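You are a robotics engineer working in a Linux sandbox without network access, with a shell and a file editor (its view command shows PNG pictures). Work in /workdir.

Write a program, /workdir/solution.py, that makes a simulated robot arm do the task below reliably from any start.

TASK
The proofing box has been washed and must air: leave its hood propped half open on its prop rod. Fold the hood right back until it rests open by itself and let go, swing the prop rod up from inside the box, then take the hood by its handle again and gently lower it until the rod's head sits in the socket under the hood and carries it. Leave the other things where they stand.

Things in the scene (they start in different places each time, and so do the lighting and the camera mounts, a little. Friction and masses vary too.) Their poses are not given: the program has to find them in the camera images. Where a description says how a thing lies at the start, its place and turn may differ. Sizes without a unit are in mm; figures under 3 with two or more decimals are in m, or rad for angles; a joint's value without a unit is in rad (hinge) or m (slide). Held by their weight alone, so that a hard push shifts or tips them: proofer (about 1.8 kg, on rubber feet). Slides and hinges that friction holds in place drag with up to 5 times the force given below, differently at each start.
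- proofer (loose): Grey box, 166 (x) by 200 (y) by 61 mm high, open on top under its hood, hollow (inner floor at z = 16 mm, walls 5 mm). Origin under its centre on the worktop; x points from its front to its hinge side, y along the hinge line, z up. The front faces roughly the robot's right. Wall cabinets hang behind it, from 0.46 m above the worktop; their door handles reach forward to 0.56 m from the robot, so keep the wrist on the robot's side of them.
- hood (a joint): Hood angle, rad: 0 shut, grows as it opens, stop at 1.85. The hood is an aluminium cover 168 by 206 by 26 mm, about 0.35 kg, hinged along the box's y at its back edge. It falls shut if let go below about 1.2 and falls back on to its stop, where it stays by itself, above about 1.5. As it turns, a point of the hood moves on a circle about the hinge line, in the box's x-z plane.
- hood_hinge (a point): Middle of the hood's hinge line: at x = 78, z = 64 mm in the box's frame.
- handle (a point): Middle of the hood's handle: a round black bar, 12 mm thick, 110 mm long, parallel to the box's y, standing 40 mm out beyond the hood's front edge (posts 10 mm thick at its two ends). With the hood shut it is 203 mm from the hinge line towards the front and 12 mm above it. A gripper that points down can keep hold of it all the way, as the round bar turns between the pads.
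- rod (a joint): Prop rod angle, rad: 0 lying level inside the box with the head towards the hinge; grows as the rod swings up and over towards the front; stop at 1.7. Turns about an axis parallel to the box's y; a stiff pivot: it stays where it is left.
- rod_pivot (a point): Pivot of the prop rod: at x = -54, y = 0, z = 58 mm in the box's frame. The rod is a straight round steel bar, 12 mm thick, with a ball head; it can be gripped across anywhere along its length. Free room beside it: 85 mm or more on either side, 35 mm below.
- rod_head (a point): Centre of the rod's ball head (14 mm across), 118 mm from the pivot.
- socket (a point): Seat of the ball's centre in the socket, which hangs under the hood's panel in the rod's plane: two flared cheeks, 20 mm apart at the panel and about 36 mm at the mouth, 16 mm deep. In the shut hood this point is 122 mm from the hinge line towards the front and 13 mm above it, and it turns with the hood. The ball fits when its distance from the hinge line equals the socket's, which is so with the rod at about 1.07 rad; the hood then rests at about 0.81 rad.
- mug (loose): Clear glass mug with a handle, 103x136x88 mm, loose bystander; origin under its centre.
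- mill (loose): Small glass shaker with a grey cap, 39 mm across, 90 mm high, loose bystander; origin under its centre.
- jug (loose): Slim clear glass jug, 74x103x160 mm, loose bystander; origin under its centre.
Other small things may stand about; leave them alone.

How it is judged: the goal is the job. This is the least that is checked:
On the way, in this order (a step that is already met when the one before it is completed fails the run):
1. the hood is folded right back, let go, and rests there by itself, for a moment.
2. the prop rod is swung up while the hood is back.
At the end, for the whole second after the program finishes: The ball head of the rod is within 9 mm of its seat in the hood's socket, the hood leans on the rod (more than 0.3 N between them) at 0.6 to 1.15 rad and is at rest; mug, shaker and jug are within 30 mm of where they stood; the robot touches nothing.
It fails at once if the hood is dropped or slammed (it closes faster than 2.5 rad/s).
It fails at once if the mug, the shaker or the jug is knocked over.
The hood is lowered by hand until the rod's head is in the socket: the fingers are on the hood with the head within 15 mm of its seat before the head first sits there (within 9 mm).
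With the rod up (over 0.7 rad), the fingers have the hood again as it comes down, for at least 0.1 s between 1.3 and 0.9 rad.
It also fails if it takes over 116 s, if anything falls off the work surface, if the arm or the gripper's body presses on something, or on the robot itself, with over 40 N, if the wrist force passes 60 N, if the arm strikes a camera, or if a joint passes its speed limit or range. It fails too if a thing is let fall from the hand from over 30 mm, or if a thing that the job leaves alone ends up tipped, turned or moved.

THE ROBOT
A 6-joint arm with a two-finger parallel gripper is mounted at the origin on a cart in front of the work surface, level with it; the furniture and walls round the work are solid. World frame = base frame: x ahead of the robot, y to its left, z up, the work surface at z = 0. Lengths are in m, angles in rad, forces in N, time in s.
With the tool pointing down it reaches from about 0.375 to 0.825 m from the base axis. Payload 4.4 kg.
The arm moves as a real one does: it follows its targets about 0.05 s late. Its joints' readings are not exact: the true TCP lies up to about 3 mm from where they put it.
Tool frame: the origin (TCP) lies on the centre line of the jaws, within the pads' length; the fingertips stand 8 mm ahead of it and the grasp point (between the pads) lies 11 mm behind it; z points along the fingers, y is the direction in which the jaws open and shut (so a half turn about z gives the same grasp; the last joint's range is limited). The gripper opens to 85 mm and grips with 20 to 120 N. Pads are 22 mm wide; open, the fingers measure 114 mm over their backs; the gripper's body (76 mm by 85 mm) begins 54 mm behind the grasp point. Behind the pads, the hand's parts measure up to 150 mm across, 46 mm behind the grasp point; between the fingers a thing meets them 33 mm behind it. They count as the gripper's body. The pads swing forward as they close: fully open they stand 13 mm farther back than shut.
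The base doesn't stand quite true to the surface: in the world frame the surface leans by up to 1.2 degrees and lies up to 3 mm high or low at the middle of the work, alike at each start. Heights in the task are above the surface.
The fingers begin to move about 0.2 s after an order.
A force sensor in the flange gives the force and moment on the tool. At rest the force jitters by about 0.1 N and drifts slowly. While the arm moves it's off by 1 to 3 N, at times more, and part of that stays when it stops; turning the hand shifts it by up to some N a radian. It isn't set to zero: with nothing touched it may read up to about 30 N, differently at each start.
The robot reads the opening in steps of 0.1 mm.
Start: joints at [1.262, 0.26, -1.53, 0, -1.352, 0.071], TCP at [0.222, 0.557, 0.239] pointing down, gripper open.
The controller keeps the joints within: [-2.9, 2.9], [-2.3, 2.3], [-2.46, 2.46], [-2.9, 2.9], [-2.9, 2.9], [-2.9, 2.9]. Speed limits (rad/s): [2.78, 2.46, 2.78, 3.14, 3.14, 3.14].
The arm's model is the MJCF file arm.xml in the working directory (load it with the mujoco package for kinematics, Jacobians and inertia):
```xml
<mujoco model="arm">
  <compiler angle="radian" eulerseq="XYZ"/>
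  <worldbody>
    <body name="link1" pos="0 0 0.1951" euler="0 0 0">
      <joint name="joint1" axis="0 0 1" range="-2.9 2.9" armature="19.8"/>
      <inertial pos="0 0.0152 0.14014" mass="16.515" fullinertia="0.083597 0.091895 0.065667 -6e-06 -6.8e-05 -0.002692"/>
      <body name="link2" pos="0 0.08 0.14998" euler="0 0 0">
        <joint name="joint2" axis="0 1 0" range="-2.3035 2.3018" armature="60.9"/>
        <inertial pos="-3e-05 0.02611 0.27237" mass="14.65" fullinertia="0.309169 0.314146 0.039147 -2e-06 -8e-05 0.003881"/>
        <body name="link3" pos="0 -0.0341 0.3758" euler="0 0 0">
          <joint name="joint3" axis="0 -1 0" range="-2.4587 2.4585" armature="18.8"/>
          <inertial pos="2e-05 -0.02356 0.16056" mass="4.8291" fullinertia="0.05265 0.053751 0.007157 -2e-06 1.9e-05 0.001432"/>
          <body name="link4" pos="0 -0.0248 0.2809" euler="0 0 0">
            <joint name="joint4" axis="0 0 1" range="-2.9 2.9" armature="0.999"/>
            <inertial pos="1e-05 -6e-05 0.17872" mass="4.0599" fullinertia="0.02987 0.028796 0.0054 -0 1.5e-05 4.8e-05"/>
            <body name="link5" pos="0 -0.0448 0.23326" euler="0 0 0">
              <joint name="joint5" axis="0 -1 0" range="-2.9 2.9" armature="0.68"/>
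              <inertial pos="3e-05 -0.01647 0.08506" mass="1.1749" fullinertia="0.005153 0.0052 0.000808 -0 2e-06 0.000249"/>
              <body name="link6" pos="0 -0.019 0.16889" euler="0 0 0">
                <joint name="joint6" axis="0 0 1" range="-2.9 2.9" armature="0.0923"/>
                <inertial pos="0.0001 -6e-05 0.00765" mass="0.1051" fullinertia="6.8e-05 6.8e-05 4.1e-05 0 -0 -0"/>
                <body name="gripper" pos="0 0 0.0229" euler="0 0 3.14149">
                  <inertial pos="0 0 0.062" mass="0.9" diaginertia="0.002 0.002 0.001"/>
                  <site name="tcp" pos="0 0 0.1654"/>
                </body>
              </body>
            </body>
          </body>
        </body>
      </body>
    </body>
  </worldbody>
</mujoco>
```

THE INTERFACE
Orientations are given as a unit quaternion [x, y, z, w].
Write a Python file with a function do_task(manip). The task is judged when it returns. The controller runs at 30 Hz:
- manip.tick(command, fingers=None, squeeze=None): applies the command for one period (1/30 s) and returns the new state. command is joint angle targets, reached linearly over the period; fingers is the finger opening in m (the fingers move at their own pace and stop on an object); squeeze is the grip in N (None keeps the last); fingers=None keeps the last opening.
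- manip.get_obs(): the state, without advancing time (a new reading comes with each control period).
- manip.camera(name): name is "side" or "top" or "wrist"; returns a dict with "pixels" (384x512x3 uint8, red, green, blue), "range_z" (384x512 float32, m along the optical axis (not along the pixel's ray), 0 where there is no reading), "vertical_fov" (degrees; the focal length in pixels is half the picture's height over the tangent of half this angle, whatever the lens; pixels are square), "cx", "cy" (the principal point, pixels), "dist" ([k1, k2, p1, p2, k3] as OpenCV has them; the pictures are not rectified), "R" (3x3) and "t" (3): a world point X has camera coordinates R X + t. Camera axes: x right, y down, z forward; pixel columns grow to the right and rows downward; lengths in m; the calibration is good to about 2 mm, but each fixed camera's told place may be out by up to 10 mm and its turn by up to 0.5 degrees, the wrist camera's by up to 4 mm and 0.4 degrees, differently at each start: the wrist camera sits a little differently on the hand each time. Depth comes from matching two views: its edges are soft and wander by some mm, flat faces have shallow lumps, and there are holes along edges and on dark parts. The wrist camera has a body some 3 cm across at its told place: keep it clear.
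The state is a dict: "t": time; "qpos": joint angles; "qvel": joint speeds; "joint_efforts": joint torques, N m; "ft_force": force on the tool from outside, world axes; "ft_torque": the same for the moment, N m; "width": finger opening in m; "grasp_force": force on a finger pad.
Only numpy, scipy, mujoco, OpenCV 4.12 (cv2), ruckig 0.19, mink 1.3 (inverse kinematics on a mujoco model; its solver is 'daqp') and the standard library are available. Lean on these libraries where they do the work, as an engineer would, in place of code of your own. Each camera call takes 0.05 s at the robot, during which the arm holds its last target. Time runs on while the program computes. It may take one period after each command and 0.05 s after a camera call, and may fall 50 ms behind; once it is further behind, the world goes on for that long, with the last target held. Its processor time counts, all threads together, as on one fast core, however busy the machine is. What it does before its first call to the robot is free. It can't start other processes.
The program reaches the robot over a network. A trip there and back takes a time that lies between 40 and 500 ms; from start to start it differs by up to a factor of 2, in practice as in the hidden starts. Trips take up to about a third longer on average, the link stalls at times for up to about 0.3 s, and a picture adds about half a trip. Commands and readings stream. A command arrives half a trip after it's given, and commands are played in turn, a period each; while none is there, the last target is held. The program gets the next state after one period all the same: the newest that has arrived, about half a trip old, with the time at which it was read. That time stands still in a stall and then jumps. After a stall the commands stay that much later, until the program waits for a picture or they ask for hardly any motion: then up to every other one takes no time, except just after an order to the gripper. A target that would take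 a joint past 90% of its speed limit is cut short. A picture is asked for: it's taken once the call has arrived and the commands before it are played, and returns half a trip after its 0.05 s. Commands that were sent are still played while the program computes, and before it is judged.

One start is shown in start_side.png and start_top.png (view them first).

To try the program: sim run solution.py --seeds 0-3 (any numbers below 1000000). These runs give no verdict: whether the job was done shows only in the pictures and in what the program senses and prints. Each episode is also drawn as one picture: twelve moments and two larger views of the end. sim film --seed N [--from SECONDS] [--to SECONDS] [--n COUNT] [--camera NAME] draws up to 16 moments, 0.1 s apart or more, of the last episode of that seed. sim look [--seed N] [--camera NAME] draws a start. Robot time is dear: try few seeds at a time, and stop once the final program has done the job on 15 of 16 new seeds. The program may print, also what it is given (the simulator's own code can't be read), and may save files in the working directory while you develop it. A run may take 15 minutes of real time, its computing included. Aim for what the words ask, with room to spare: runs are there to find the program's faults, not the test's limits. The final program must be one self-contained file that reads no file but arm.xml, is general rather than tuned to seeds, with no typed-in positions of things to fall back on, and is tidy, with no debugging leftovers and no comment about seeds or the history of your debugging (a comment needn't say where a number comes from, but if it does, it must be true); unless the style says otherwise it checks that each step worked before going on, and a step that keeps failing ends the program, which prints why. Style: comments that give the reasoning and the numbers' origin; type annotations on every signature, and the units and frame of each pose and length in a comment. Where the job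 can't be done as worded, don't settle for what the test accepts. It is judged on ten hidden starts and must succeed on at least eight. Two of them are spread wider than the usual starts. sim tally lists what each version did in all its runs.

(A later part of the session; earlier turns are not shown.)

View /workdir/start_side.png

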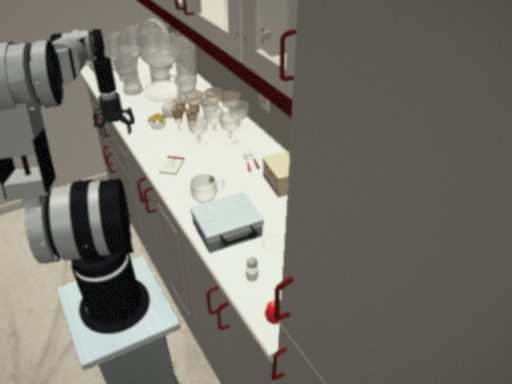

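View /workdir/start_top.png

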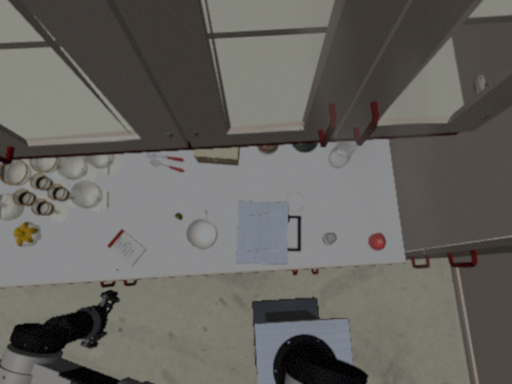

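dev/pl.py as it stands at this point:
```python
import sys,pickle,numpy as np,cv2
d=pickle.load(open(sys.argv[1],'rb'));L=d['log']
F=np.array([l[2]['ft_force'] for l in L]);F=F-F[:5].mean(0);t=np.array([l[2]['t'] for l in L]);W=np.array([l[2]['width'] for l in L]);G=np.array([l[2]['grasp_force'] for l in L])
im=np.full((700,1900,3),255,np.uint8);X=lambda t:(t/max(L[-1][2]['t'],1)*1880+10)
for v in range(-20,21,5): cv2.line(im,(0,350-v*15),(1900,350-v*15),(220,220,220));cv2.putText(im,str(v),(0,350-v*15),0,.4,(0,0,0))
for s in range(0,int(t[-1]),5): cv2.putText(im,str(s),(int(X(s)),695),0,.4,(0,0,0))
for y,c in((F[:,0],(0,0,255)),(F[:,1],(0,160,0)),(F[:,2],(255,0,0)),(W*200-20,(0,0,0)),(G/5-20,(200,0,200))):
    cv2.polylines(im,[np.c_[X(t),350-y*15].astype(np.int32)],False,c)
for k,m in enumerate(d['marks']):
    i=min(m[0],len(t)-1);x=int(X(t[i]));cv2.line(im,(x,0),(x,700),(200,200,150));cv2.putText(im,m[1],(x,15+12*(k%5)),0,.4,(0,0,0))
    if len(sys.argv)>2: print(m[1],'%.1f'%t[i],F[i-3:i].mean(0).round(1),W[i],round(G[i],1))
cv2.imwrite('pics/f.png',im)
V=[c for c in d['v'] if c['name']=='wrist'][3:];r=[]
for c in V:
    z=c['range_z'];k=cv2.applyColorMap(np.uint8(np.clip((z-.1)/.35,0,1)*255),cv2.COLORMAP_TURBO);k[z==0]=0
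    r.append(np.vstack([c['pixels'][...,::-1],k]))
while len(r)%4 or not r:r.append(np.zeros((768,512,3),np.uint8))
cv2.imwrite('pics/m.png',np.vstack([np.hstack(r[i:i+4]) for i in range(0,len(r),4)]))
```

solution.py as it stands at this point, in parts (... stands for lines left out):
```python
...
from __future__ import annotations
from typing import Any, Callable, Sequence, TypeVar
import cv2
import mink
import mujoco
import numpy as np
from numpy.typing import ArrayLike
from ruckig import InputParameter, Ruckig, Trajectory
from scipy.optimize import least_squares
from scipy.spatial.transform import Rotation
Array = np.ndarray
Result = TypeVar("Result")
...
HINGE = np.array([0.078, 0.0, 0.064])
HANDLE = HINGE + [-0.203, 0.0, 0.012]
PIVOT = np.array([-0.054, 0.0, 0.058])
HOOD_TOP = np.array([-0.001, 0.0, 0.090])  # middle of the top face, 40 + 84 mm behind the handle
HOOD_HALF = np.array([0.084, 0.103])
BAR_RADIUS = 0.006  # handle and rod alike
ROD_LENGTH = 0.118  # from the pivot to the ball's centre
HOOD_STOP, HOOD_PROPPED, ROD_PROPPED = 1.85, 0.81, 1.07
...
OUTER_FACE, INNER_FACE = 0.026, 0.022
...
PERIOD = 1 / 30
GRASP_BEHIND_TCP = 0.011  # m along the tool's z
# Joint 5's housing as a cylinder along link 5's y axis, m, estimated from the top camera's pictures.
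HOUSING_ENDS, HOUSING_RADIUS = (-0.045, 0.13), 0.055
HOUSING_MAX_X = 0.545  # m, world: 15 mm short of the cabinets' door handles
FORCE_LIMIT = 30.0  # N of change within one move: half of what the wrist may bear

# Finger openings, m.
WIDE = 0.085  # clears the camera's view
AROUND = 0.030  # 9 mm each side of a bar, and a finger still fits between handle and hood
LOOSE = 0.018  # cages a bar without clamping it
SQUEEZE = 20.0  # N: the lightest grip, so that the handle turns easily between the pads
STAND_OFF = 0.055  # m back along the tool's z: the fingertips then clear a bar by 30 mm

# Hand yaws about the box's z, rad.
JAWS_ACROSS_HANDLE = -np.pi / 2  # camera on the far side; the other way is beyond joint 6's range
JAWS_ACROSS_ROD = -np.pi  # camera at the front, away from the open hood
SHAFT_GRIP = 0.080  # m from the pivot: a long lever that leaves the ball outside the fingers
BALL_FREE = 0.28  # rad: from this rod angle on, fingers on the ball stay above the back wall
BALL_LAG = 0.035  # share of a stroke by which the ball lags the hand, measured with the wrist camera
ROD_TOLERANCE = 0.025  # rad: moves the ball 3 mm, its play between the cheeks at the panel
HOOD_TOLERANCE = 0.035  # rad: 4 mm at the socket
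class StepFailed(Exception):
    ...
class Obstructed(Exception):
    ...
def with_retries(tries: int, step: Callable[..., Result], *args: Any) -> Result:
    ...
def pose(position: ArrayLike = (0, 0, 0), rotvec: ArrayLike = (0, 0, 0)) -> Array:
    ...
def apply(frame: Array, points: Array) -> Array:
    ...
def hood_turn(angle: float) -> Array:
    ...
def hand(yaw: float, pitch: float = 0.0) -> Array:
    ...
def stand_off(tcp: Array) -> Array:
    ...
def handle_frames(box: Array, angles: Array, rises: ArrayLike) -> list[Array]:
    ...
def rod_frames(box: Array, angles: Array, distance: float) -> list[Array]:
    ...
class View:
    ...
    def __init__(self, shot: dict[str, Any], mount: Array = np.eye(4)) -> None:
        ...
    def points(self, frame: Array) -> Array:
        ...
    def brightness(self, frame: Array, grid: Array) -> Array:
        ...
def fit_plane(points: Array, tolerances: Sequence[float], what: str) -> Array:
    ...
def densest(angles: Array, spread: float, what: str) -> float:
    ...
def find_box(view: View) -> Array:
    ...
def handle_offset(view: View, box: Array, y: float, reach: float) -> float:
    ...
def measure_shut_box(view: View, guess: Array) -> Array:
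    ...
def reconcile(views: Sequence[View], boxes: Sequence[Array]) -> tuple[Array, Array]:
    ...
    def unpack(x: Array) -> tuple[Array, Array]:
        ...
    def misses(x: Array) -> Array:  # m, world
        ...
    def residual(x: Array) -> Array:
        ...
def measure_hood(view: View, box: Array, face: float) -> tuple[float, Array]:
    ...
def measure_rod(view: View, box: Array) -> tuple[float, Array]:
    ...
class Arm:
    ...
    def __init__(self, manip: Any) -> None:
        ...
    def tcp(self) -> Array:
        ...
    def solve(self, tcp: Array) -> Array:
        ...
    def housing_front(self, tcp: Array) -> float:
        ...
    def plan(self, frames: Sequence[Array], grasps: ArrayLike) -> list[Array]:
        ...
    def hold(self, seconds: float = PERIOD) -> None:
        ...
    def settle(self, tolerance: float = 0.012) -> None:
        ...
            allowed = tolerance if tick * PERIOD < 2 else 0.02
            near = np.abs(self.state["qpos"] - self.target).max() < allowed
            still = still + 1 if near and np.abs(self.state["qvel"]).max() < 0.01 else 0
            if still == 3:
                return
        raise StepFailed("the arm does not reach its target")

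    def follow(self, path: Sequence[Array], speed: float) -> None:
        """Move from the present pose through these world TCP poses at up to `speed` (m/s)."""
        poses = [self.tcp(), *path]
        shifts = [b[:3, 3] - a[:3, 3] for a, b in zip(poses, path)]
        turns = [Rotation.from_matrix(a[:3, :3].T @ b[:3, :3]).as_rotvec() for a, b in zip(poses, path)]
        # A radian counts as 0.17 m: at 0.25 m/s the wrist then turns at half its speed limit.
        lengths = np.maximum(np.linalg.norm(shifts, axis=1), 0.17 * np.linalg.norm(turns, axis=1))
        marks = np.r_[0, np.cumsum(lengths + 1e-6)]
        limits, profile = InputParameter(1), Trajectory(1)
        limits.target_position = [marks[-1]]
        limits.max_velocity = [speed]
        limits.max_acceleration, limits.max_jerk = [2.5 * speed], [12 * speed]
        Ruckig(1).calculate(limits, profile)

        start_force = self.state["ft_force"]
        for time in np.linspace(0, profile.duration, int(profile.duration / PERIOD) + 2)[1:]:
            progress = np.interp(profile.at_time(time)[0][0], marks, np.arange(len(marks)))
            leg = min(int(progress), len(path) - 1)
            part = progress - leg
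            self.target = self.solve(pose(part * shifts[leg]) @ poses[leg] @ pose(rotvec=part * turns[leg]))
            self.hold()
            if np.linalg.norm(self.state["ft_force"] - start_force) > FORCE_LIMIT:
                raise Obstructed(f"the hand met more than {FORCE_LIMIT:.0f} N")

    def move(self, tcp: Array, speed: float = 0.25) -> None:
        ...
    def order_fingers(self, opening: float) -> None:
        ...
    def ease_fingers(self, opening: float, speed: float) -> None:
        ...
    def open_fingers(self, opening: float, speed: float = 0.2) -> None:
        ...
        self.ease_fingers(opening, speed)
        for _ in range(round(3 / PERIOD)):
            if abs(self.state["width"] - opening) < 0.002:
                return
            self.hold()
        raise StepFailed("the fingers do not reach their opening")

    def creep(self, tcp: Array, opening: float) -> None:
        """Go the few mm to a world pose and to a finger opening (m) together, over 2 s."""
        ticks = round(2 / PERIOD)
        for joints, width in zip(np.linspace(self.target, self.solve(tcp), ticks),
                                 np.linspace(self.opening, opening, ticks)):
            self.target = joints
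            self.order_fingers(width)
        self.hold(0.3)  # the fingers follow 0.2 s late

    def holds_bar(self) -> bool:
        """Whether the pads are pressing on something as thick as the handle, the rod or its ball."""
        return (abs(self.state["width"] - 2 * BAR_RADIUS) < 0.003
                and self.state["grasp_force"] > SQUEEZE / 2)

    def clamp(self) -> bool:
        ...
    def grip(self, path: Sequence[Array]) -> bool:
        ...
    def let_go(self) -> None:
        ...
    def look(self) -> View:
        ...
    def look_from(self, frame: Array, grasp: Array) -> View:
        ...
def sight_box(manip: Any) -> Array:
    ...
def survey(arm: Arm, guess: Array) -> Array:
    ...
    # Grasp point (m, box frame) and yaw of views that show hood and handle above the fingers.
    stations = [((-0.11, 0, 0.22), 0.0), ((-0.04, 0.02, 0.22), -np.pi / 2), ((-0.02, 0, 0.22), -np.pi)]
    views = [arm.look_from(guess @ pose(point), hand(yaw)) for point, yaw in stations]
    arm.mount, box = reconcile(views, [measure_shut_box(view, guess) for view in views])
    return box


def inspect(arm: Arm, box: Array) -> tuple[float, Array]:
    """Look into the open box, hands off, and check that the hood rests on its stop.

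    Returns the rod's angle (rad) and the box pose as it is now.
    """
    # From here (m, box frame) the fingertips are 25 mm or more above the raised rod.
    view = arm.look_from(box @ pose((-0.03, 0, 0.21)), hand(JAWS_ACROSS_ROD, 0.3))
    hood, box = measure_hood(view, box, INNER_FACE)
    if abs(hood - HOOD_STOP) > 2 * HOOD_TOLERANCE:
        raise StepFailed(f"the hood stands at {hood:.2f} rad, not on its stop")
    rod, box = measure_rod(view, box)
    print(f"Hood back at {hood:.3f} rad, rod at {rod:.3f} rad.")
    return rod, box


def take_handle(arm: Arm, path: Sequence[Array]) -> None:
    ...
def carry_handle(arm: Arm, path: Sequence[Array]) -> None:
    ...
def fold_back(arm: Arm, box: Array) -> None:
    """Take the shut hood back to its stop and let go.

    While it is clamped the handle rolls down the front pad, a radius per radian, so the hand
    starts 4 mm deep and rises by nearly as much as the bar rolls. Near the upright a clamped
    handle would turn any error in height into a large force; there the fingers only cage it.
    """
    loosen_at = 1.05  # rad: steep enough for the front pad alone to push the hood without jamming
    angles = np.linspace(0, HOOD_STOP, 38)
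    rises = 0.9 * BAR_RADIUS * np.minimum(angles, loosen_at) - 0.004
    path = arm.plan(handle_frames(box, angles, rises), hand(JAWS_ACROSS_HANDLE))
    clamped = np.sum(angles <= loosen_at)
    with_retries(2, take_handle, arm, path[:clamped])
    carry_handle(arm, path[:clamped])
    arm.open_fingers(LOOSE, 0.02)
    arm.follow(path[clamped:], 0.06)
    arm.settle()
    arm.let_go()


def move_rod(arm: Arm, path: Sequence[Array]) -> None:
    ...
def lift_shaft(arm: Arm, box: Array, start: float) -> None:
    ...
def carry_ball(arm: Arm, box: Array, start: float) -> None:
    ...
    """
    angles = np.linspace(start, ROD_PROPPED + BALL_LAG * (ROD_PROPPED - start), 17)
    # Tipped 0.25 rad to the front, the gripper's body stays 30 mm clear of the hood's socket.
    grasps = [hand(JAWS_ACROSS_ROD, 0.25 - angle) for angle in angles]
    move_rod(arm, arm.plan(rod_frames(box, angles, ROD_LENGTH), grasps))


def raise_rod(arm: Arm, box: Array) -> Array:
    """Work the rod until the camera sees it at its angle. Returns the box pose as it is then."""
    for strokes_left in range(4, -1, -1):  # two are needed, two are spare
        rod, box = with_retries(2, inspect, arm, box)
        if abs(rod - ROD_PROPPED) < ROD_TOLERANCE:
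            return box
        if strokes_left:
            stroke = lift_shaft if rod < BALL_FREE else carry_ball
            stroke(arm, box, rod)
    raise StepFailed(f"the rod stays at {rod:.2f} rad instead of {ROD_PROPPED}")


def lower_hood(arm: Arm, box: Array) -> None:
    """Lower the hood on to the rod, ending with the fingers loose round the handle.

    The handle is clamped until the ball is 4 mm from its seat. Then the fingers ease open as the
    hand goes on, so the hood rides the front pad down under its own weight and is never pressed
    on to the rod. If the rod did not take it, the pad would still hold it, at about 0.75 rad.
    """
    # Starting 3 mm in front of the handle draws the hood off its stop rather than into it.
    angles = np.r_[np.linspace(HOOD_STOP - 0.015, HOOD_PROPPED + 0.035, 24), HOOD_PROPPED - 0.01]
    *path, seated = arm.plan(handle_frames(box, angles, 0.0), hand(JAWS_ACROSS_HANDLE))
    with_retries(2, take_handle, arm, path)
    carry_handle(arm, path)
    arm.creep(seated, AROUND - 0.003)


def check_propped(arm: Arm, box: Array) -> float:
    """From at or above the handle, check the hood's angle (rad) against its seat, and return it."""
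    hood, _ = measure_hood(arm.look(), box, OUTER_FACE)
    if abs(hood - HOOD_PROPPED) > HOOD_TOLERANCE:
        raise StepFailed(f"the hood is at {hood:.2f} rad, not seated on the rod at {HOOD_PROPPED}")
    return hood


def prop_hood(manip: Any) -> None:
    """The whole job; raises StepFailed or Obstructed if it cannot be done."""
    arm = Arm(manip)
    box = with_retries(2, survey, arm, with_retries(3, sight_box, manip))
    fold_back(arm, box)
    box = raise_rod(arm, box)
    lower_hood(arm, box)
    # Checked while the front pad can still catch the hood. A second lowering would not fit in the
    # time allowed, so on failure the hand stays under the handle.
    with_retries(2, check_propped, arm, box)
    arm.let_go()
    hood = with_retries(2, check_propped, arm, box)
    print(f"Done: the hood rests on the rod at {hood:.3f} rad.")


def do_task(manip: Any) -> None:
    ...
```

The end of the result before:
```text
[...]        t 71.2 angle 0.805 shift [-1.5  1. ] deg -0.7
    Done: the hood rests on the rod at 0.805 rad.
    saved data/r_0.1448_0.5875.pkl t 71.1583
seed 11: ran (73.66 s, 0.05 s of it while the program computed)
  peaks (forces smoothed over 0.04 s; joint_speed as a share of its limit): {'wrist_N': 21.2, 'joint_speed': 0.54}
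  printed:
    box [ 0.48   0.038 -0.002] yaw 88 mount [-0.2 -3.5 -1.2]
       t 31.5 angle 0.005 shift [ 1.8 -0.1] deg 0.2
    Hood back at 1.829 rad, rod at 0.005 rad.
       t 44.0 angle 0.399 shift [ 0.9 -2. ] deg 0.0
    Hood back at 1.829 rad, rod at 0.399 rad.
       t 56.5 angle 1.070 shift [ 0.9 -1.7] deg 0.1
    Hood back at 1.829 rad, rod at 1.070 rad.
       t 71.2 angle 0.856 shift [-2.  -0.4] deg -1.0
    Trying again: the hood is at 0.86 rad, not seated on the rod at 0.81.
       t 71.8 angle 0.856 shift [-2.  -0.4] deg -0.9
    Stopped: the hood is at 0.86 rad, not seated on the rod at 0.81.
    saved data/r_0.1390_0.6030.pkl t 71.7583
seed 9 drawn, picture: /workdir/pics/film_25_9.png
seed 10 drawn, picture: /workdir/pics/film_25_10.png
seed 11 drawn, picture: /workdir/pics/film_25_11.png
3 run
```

```bash
cd /workdir; python dev/pl.py data/r_0.1390_0.6030.pkl
```

View /workdir/pics/f.png

View /workdir/pics/m.png

View /workdir/pics/film_25_11.png

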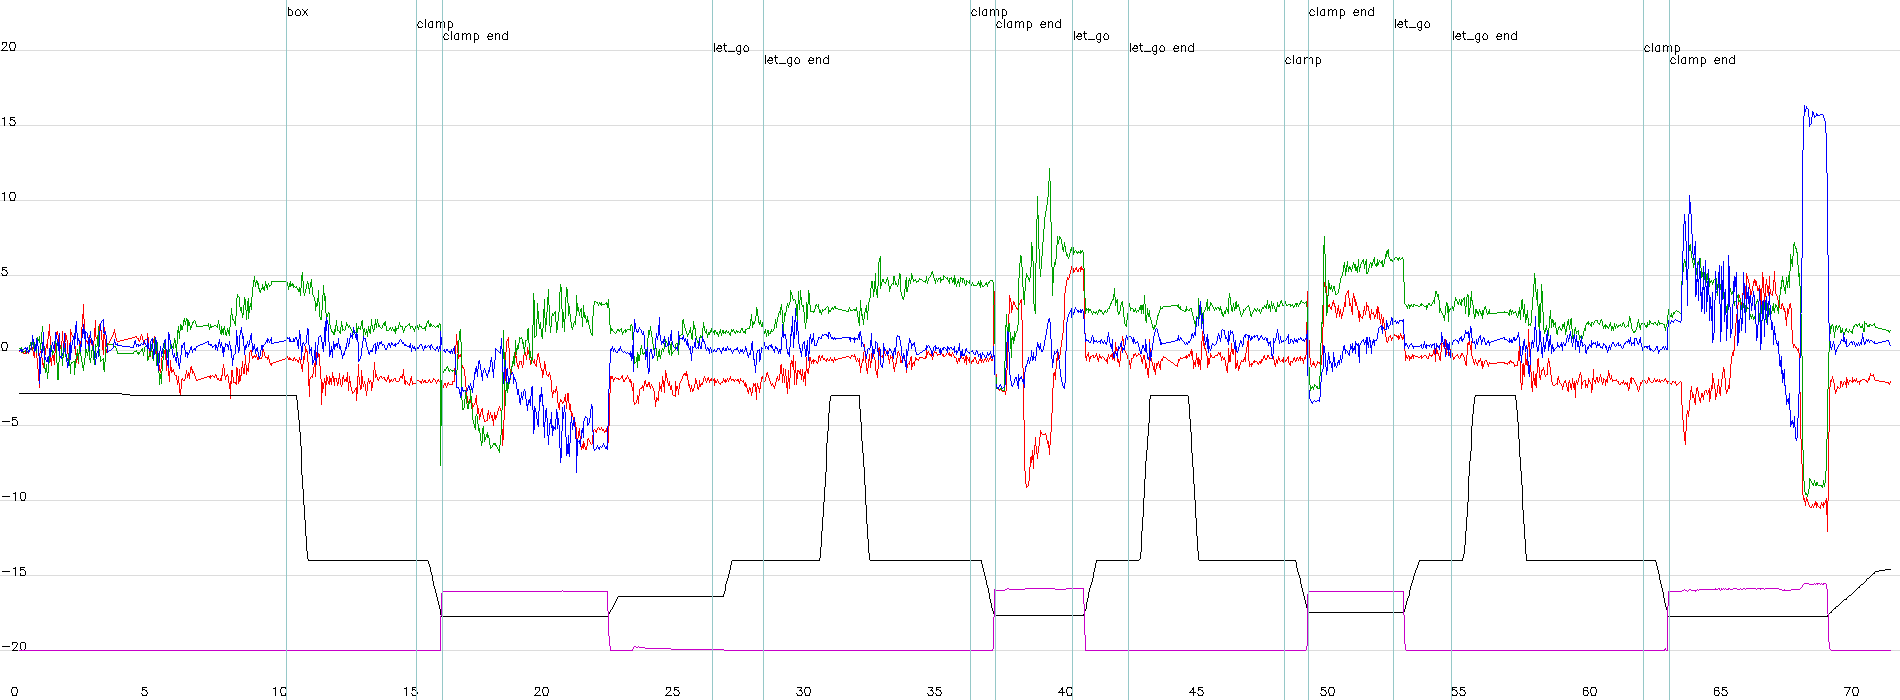

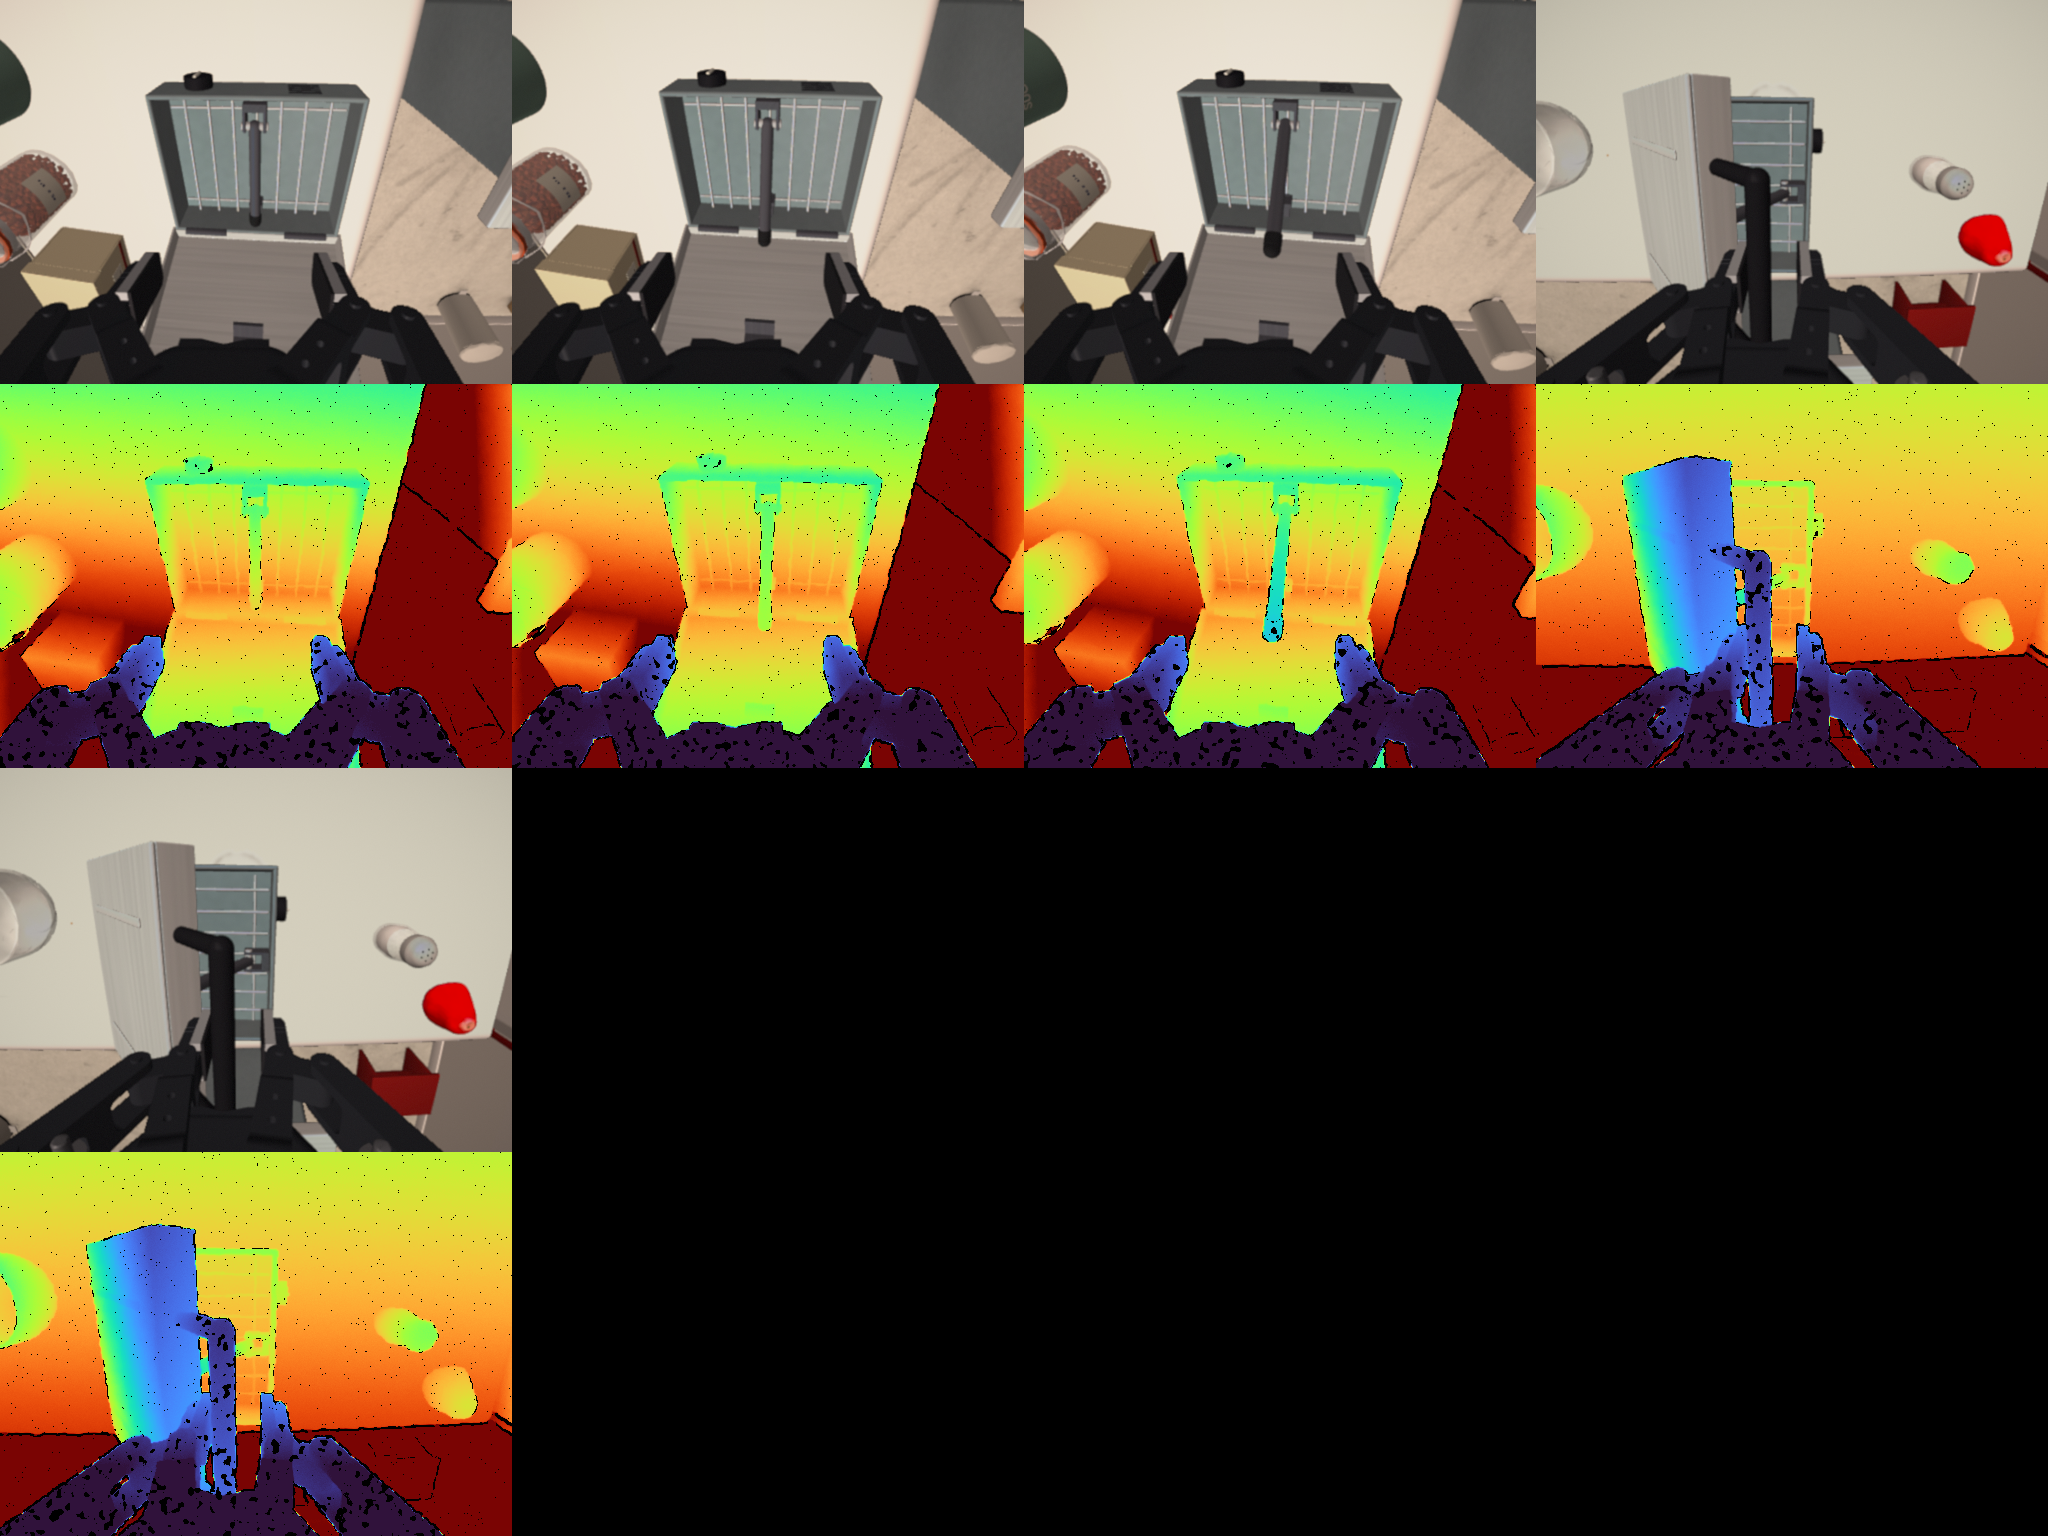

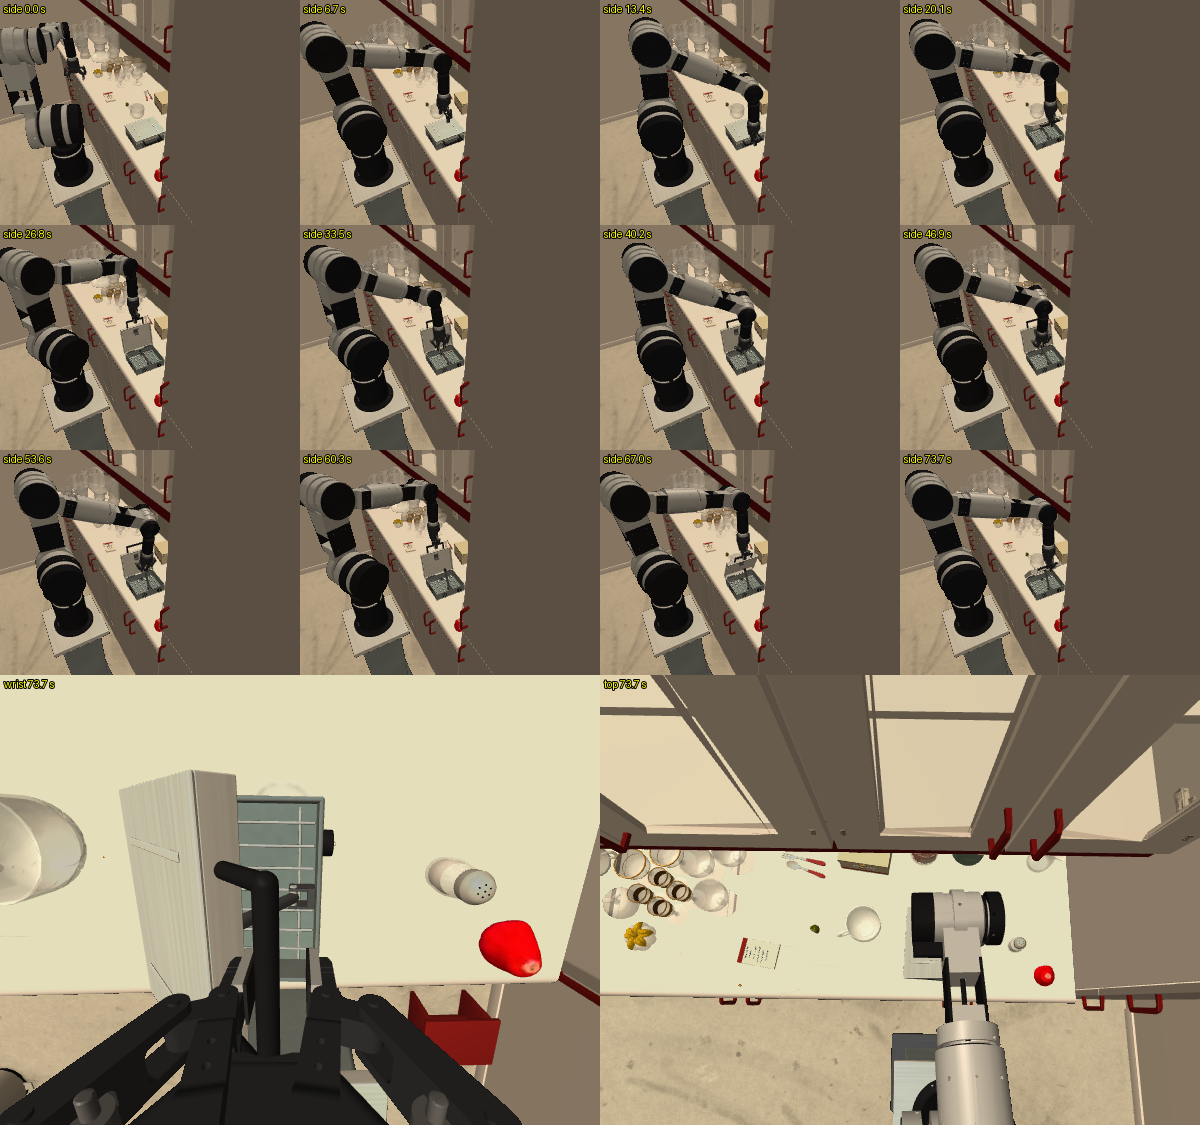

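```bash
cd /workdir; python - <<'E'
s=open('solution.py').read()
def R(a,b):
    global s
    assert s.count(a)==1,(a,s.count(a)); s=s.replace(a,b)
a=s.index("    def creep(");b=s.index("    def holds_bar(")
s=s[:a]+s[b:]
R('''    def follow(self, path: Sequence[Array], speed: float) -> None:
        """Move from the present pose through these world TCP poses at up to `speed` (m/s)."""
''','''    def follow(self, path: Sequence[Array], speed: float, feel: Array | None = None) -> bool:
        """Move from the present pose through these world TCP poses at up to `speed` (m/s).

        Given a world direction to `feel` along, stop as soon as a pad is pushed that way.
        Returns whether that happened.
        """
''')
R('''            if np.linalg.norm(self.state["ft_force"] - start_force) > FORCE_LIMIT:
                raise Obstructed(f"the hand met more than {FORCE_LIMIT:.0f} N")
''','''            force = self.state["ft_force"] - start_force
            if np.linalg.norm(force) > FORCE_LIMIT:
                raise Obstructed(f"the hand met more than {FORCE_LIMIT:.0f} N")
            # The wrist sensor wanders in motion, so the pads have to confirm the touch.
            if feel is not None and force @ feel > TOUCH and self.state["grasp_force"] > TOUCH / 3:
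                return True
        return False
''')
R("\n# Finger openings","TOUCH = 3.0  # N at the handle: twice the hood's weight there, half of what would tip the box\n\n# Finger openings")
a=s.index("def lower_hood");b=s.index("def check_propped")
s=s[:a]+'''def lower_hood(arm: Arm, box: Array, start: float) -> None:
    """Lower the hood from `start` (rad) on to the rod, ending with the fingers round the handle.

    The handle is clamped until the ball is 4 mm from its seat, then only caged. A free hood rides
    the front pad down from there, but a stiff hinge can hold it just above the ball; so the hand
    creeps on until the back pad feels the rod carrying the hood.
    """
    # Starting 2 mm in front of the handle draws the hood off its stop rather than into it.
    angles = np.r_[np.linspace(start - 0.01, HOOD_PROPPED + 0.035, 24),
                   HOOD_PROPPED - np.array([0.0, 0.035, 0.07])]
    path = arm.plan(handle_frames(box, angles, 0.0), hand(JAWS_ACROSS_HANDLE))
    clamped, caged = path[:-3], path[-3:]
    with_retries(2, take_handle, arm, clamped)
    carry_handle(arm, clamped)
    arm.open_fingers(LOOSE, 0.02)
    arm.settle()
    # At 2.5 mm/s the link's delay adds under 2 mm to the push.
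    if not arm.follow(caged, 0.0025, feel=(box @ hood_turn(HOOD_PROPPED))[:3, 2]):
        raise StepFailed("the hood came down past its seat without meeting the rod")
    arm.open_fingers(AROUND - 0.004, 0.01)  # unloads slowly, so the hood does not spring back up


'''+s[b:]
R('''def inspect(arm: Arm, box: Array) -> tuple[float, Array]:''','''def inspect(arm: Arm, box: Array) -> tuple[float, float, Array]:''')
R("Returns the rod's angle (rad) and the box pose as it is now.","Returns the hood's and the rod's angles (rad) and the box pose as it is now.")
R("    return rod, box\n","    return hood, rod, box\n")
R('''def raise_rod(arm: Arm, box: Array) -> Array:
    """Work the rod until the camera sees it at its angle. Returns the box pose as it is then."""''','''def raise_rod(arm: Arm, box: Array) -> tuple[float, Array]:
    """Work the rod until the camera sees it right. Returns the hood's angle (rad) and the box pose."""''')
R("        rod, box = with_retries(2, inspect","        hood, rod, box = with_retries(2, inspect")
R("ROD_TOLERANCE:\n            return box","ROD_TOLERANCE:\n            return hood, box")
R("    box = raise_rod(arm, box)\n    lower_hood(arm, box)","    hood, box = raise_rod(arm, box)\n    lower_hood(arm, box, hood)")
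R("    angles = np.linspace(0, HOOD_STOP, 38)\n","    angles = np.linspace(0, HOOD_STOP + 0.01, 38)  # a stiff hood trails by the cage's play\n")
open('solution.py','w').write(s)
E
cat solution.py dev/wrap.txt > dev/run.py;  sim run dev/run.py --seeds 10-11
cat > dev/end.py <<'E'
import sys,pickle,numpy as np
np.set_printoptions(precision=1,suppress=True,floatmode='fixed',sign=' ')
for f in sys.argv[1:]:
    d=pickle.load(open(f,'rb'));L=d['log'];box=d['marks'][0][2];i=[m[0] for m in d['marks'] if m[1]=='let_go'][-1];F0=L[i+5][2]['ft_force']
    print(f)
    for l in L[i-210:i+60:5]:
        o=l[2];F=box[:3,:3].T@(o['ft_force']-F0);print('%.2f w %.1f pad %.1f'%(o['t'],o['width']*1e3,o['grasp_force']),F,'Ft %.1f'%(F[0]*.724+F[2]*.69))
E
python dev/end.py data/r_0.1390_0.6030.pkl data/r_0.1448_0.5875.pkl
```

```text
seed 10: ran (80.05 s, 0.15 s of it while the program computed)
  peaks (forces smoothed over 0.04 s; joint_speed as a share of its limit): {'wrist_N': 19.85, 'joint_speed': 0.53}
  printed:
    box [ 0.455  0.004 -0.002] yaw 84 mount [ 2.3 -2.6 -1. ]
       t 30.4 angle 0.021 shift [ 1.1 -0. ] deg 0.0
    Hood back at 1.846 rad, rod at 0.021 rad.
       t 42.4 angle 0.412 shift [1.2 0.1] deg 0.0
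    Hood back at 1.846 rad, rod at 0.412 rad.
       t 54.2 angle 1.073 shift [1.  0.2] deg 0.0
    Hood back at 1.847 rad, rod at 1.073 rad.
       t 75.8 angle 0.803 shift [-1.8  1.3] deg -0.8
       t 78.2 angle 0.803 shift [-1.5  1.4] deg -0.8
    Done: the hood rests on the rod at 0.803 rad.
    saved data/r_0.1448_0.5875.pkl t 78.175
seed 11: ran (84.78 s, 0.08 s of it while the program computed)
  peaks (forces smoothed over 0.04 s; joint_speed as a share of its limit): {'wrist_N': 22.27, 'joint_speed': 0.54}
  printed:
    box [ 0.48   0.038 -0.002] yaw 88 mount [-0.3 -3.5 -1.2]
       t 31.7 angle 0.005 shift [ 1.8 -0. ] deg 0.2
    Hood back at 1.839 rad, rod at 0.005 rad.
       t 44.4 angle 0.404 shift [ 0.5 -2.3] deg 0.0
    Hood back at 1.839 rad, rod at 0.404 rad.
       t 57.1 angle 1.073 shift [ 0.5 -2.1] deg 0.0
    Hood back at 1.840 rad, rod at 1.073 rad.
       t 80.2 angle 0.806 shift [-3.6 -0.5] deg -1.1
       t 82.9 angle 0.807 shift [-3.7 -0.6] deg -1.1
    Done: the hood rests on the rod at 0.807 rad.
    saved data/r_0.1390_0.6030.pkl t 82.8833
seed 10 drawn, picture: /workdir/pics/film_27_10.png
seed 11 drawn, picture: /workdir/pics/film_27_11.png
2 run
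data/r_0.1390_0.6030.pkl
73.22 w 18.0 pad 0.0 [-0.3 -0.1  0.2] Ft -0.0
73.33 w 18.0 pad 0.0 [-0.4  0.1  0.2] Ft -0.2
73.48 w 18.0 pad 0.0 [-0.5 -0.1  0.3] Ft -0.1
73.71 w 18.0 pad 0.0 [-0.2  0.1  0.2] Ft 0.1
73.88 w 18.0 pad 0.0 [-0.1 -0.1  0.4] Ft 0.2
74.05 w 18.0 pad 0.0 [-0.2  0.0  0.1] Ft -0.0
74.22 w 18.0 pad 0.0 [-0.2 -0.1 -0.0] Ft -0.2
74.38 w 18.0 pad 0.1 [-0.7  0.1  0.2] Ft -0.4
74.54 w 18.0 pad 0.2 [-0.6  0.5  0.6] Ft -0.0
74.70 w 18.0 pad 0.0 [-0.8  0.2 -0.5] Ft -1.0
74.88 w 18.0 pad 0.0 [ 0.0  0.3 -0.3] Ft -0.2
75.03 w 18.0 pad 0.0 [-0.1  0.2 -0.3] Ft -0.3
75.21 w 18.0 pad 0.0 [-0.2  0.1  0.2] Ft -0.0
75.33 w 18.0 pad 0.0 [ 0.1  0.0  0.0] Ft 0.1
75.53 w 18.0 pad 0.0 [-0.5  0.3  0.2] Ft -0.3
75.71 w 18.0 pad 0.0 [-0.5 -0.3  0.2] Ft -0.2
75.88 w 18.0 pad 0.0 [-0.3  0.0 -0.0] Ft -0.3
76.04 w 18.0 pad 0.0 [ 0.0  0.2  0.3] Ft 0.2
76.21 w 18.0 pad 0.0 [-0.3  0.5  0.3] Ft -0.0
76.38 w 18.0 pad 0.0 [-0.1  0.3  0.1] Ft -0.0
76.53 w 18.0 pad 0.0 [-0.1  0.1  0.2] Ft 0.1
76.72 w 18.0 pad 0.0 [-0.1  0.1  0.2] Ft 0.1
76.88 w 18.0 pad 0.0 [-0.2 -0.0  0.3] Ft 0.0
77.05 w 18.0 pad 0.0 [-0.1  0.2  0.2] Ft 0.0
77.21 w 18.0 pad 0.0 [-0.2  0.3  0.3] Ft 0.1
77.34 w 18.0 pad 0.0 [ 0.0  0.1  0.0] Ft 0.1
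77.53 w 18.0 pad 0.0 [-0.4  0.3  0.1] Ft -0.2
77.71 w 18.0 pad 0.0 [-0.2  0.2  0.1] Ft -0.0
77.88 w 18.0 pad 0.1 [-0.1  0.1  0.3] Ft 0.1
78.02 w 18.0 pad 0.6 [ 1.2 -0.7  1.2] Ft 1.7
78.21 w 18.0 pad 1.1 [ 2.0 -1.2  0.8] Ft 2.0
78.38 w 18.0 pad 2.3 [ 4.6  2.0 -0.9] Ft 2.7
78.55 w 18.0 pad 2.7 [ 5.3  2.1 -1.4] Ft 2.9
78.71 w 18.0 pad 2.7 [ 5.4  2.0 -1.5] Ft 2.9
78.84 w 18.0 pad 2.7 [ 5.4  3.0 -2.2] Ft 2.4
79.05 w 18.0 pad 3.0 [ 6.2  3.6  3.8] Ft 7.1
79.17 w 18.0 pad 3.0 [ 6.0  4.2  4.8] Ft 7.7
79.36 w 18.0 pad 3.0 [ 6.1  4.1  4.4] Ft 7.5
79.55 w 19.5 pad 1.6 [ 3.0 -0.3  2.8] Ft 4.0
79.71 w 21.0 pad 0.0 [ 0.2 -0.1  0.4] Ft 0.4
79.87 w 22.4 pad 0.0 [ 0.1 -0.4  0.5] Ft 0.4
80.03 w 23.8 pad 0.0 [-0.0 -0.2  0.1] Ft 0.1
80.68 w 26.0 pad 0.0 [ 0.0  0.2  0.2] Ft 0.2
80.81 w 26.0 pad 0.0 [ 0.0  0.0  0.0] Ft 0.0
80.99 w 26.0 pad 0.0 [ 0.1  0.1 -0.1] Ft 0.0
81.17 w 27.4 pad 0.0 [ 0.1  0.2  0.2] Ft 0.2
81.38 w 29.9 pad 0.0 [-0.1  0.0 -0.0] Ft -0.1
81.51 w 30.0 pad 0.0 [ 0.3  0.4 -0.0] Ft 0.2
81.70 w 30.0 pad 0.0 [ 0.1  0.1 -0.0] Ft 0.1
81.87 w 30.0 pad 0.0 [ 0.3  0.0 -0.0] Ft 0.2
82.03 w 30.0 pad 0.0 [-0.4  0.3 -0.0] Ft -0.3
82.16 w 30.0 pad 0.0 [ 0.3  1.1 -0.6] Ft -0.2
82.36 w 30.0 pad 0.0 [-0.2  0.5 -0.8] Ft -0.7
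82.51 w 30.0 pad 0.0 [-0.8  0.3 -0.4] Ft -0.9
data/r_0.1448_0.5875.pkl
68.83 w 18.0 pad 0.3 [-0.3 -0.4  0.5] Ft 0.1
69.01 w 18.0 pad 0.7 [-0.9 -1.7  0.6] Ft -0.2
69.18 w 18.0 pad 0.3 [-0.2 -0.2 -0.2] Ft -0.3
69.33 w 18.0 pad 0.3 [-0.1  0.2 -0.3] Ft -0.3
69.52 w 18.0 pad 0.5 [-0.6  0.3  0.4] Ft -0.2
69.67 w 18.0 pad 1.3 [-2.4 -1.1  1.8] Ft -0.5
69.85 w 18.0 pad 2.8 [-5.1 -1.4  5.0] Ft -0.2
70.01 w 18.0 pad 1.3 [-2.3 -2.0  1.7] Ft -0.4
70.18 w 18.0 pad 0.5 [-0.8 -1.3 -0.1] Ft -0.6
70.34 w 18.0 pad 0.3 [-0.4  0.0 -0.1] Ft -0.4
70.51 w 18.0 pad 0.5 [-0.5 -0.5  0.4] Ft -0.1
70.66 w 18.0 pad 0.9 [-1.5 -1.0  1.3] Ft -0.1
70.85 w 18.0 pad 0.0 [ 0.4 -0.4  0.4] Ft 0.5
71.00 w 18.0 pad 0.0 [ 0.4 -0.2  0.4] Ft 0.6
71.17 w 18.0 pad 0.0 [ 0.4 -0.2  0.5] Ft 0.6
71.35 w 18.0 pad 0.0 [ 0.3 -0.3  0.4] Ft 0.5
71.50 w 18.0 pad 0.0 [ 0.5 -0.2  0.4] Ft 0.6
71.68 w 18.0 pad 0.0 [ 0.2 -0.1  0.6] Ft 0.6
71.85 w 18.0 pad 0.0 [ 0.3  0.9  0.5] Ft 0.6
71.98 w 18.0 pad 0.0 [ 0.1  0.2  0.3] Ft 0.3
72.19 w 18.0 pad 0.0 [ 0.2 -0.1  0.0] Ft 0.2
72.33 w 18.0 pad 0.0 [ 0.4  0.1  0.6] Ft 0.8
72.52 w 18.0 pad 0.0 [ 0.6  0.0  0.8] Ft 1.0
72.69 w 18.0 pad 0.0 [ 0.4 -0.2  0.0] Ft 0.3
72.85 w 18.0 pad 0.0 [ 0.2 -0.3  0.6] Ft 0.6
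73.02 w 18.0 pad 0.0 [ 0.3 -0.0  0.6] Ft 0.6
73.18 w 18.0 pad 0.0 [ 0.2  0.0  0.4] Ft 0.4
73.35 w 18.0 pad 0.0 [ 0.3  0.1  0.3] Ft 0.4
73.52 w 18.0 pad 0.0 [ 0.2  0.2  0.5] Ft 0.5
73.67 w 18.0 pad 0.0 [ 0.2 -0.1  0.2] Ft 0.3
73.85 w 18.0 pad 0.0 [ 0.2 -0.1  0.5] Ft 0.5
73.99 w 18.0 pad 0.0 [ 0.7 -0.3  0.3] Ft 0.7
74.18 w 18.0 pad 0.1 [ 1.0  0.7  0.5] Ft 1.1
74.34 w 18.0 pad 0.7 [ 2.0  0.8 -0.7] Ft 1.0
74.53 w 18.0 pad 1.7 [ 3.9  0.7 -2.1] Ft 1.4
74.69 w 18.0 pad 1.7 [ 3.9 -0.3  3.0] Ft 4.8
74.85 w 18.0 pad 3.0 [ 6.2  0.4  2.3] Ft 6.1
75.02 w 18.0 pad 2.9 [ 5.8 -0.4  4.8] Ft 7.5
75.17 w 19.2 pad 0.9 [ 1.9 -0.2  1.6] Ft 2.5
75.36 w 20.9 pad 0.0 [ 0.2 -0.3  0.2] Ft 0.3
75.52 w 22.4 pad 0.0 [ 0.2  0.1  0.1] Ft 0.2
75.65 w 23.8 pad 0.0 [ 0.2 -0.1  0.2] Ft 0.3
76.26 w 26.0 pad 0.0 [ 0.3  0.1  0.0] Ft 0.2
76.39 w 26.0 pad 0.0 [ 0.0  0.0  0.0] Ft 0.0
76.54 w 26.0 pad 0.0 [ 0.1  0.3 -0.1] Ft 0.0
76.76 w 29.6 pad 0.0 [ 0.1  0.1  0.2] Ft 0.2
76.92 w 30.0 pad 0.0 [ 0.2  0.3  0.3] Ft 0.3
77.09 w 30.0 pad 0.0 [ 0.3  0.0  0.2] Ft 0.3
77.21 w 30.0 pad 0.0 [ 0.2 -0.3 -0.1] Ft 0.1
77.42 w 30.0 pad 0.0 [-0.2  0.2 -0.5] Ft -0.5
77.58 w 30.0 pad 0.0 [-0.7 -0.0  0.6] Ft -0.1
77.76 w 30.0 pad 0.0 [ 0.1 -0.1 -0.3] Ft -0.1
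77.92 w 30.0 pad 0.0 [-0.1 -0.3  0.6] Ft 0.4
78.07 w 30.0 pad 0.0 [ 0.2  0.1  0.4] Ft 0.4
```

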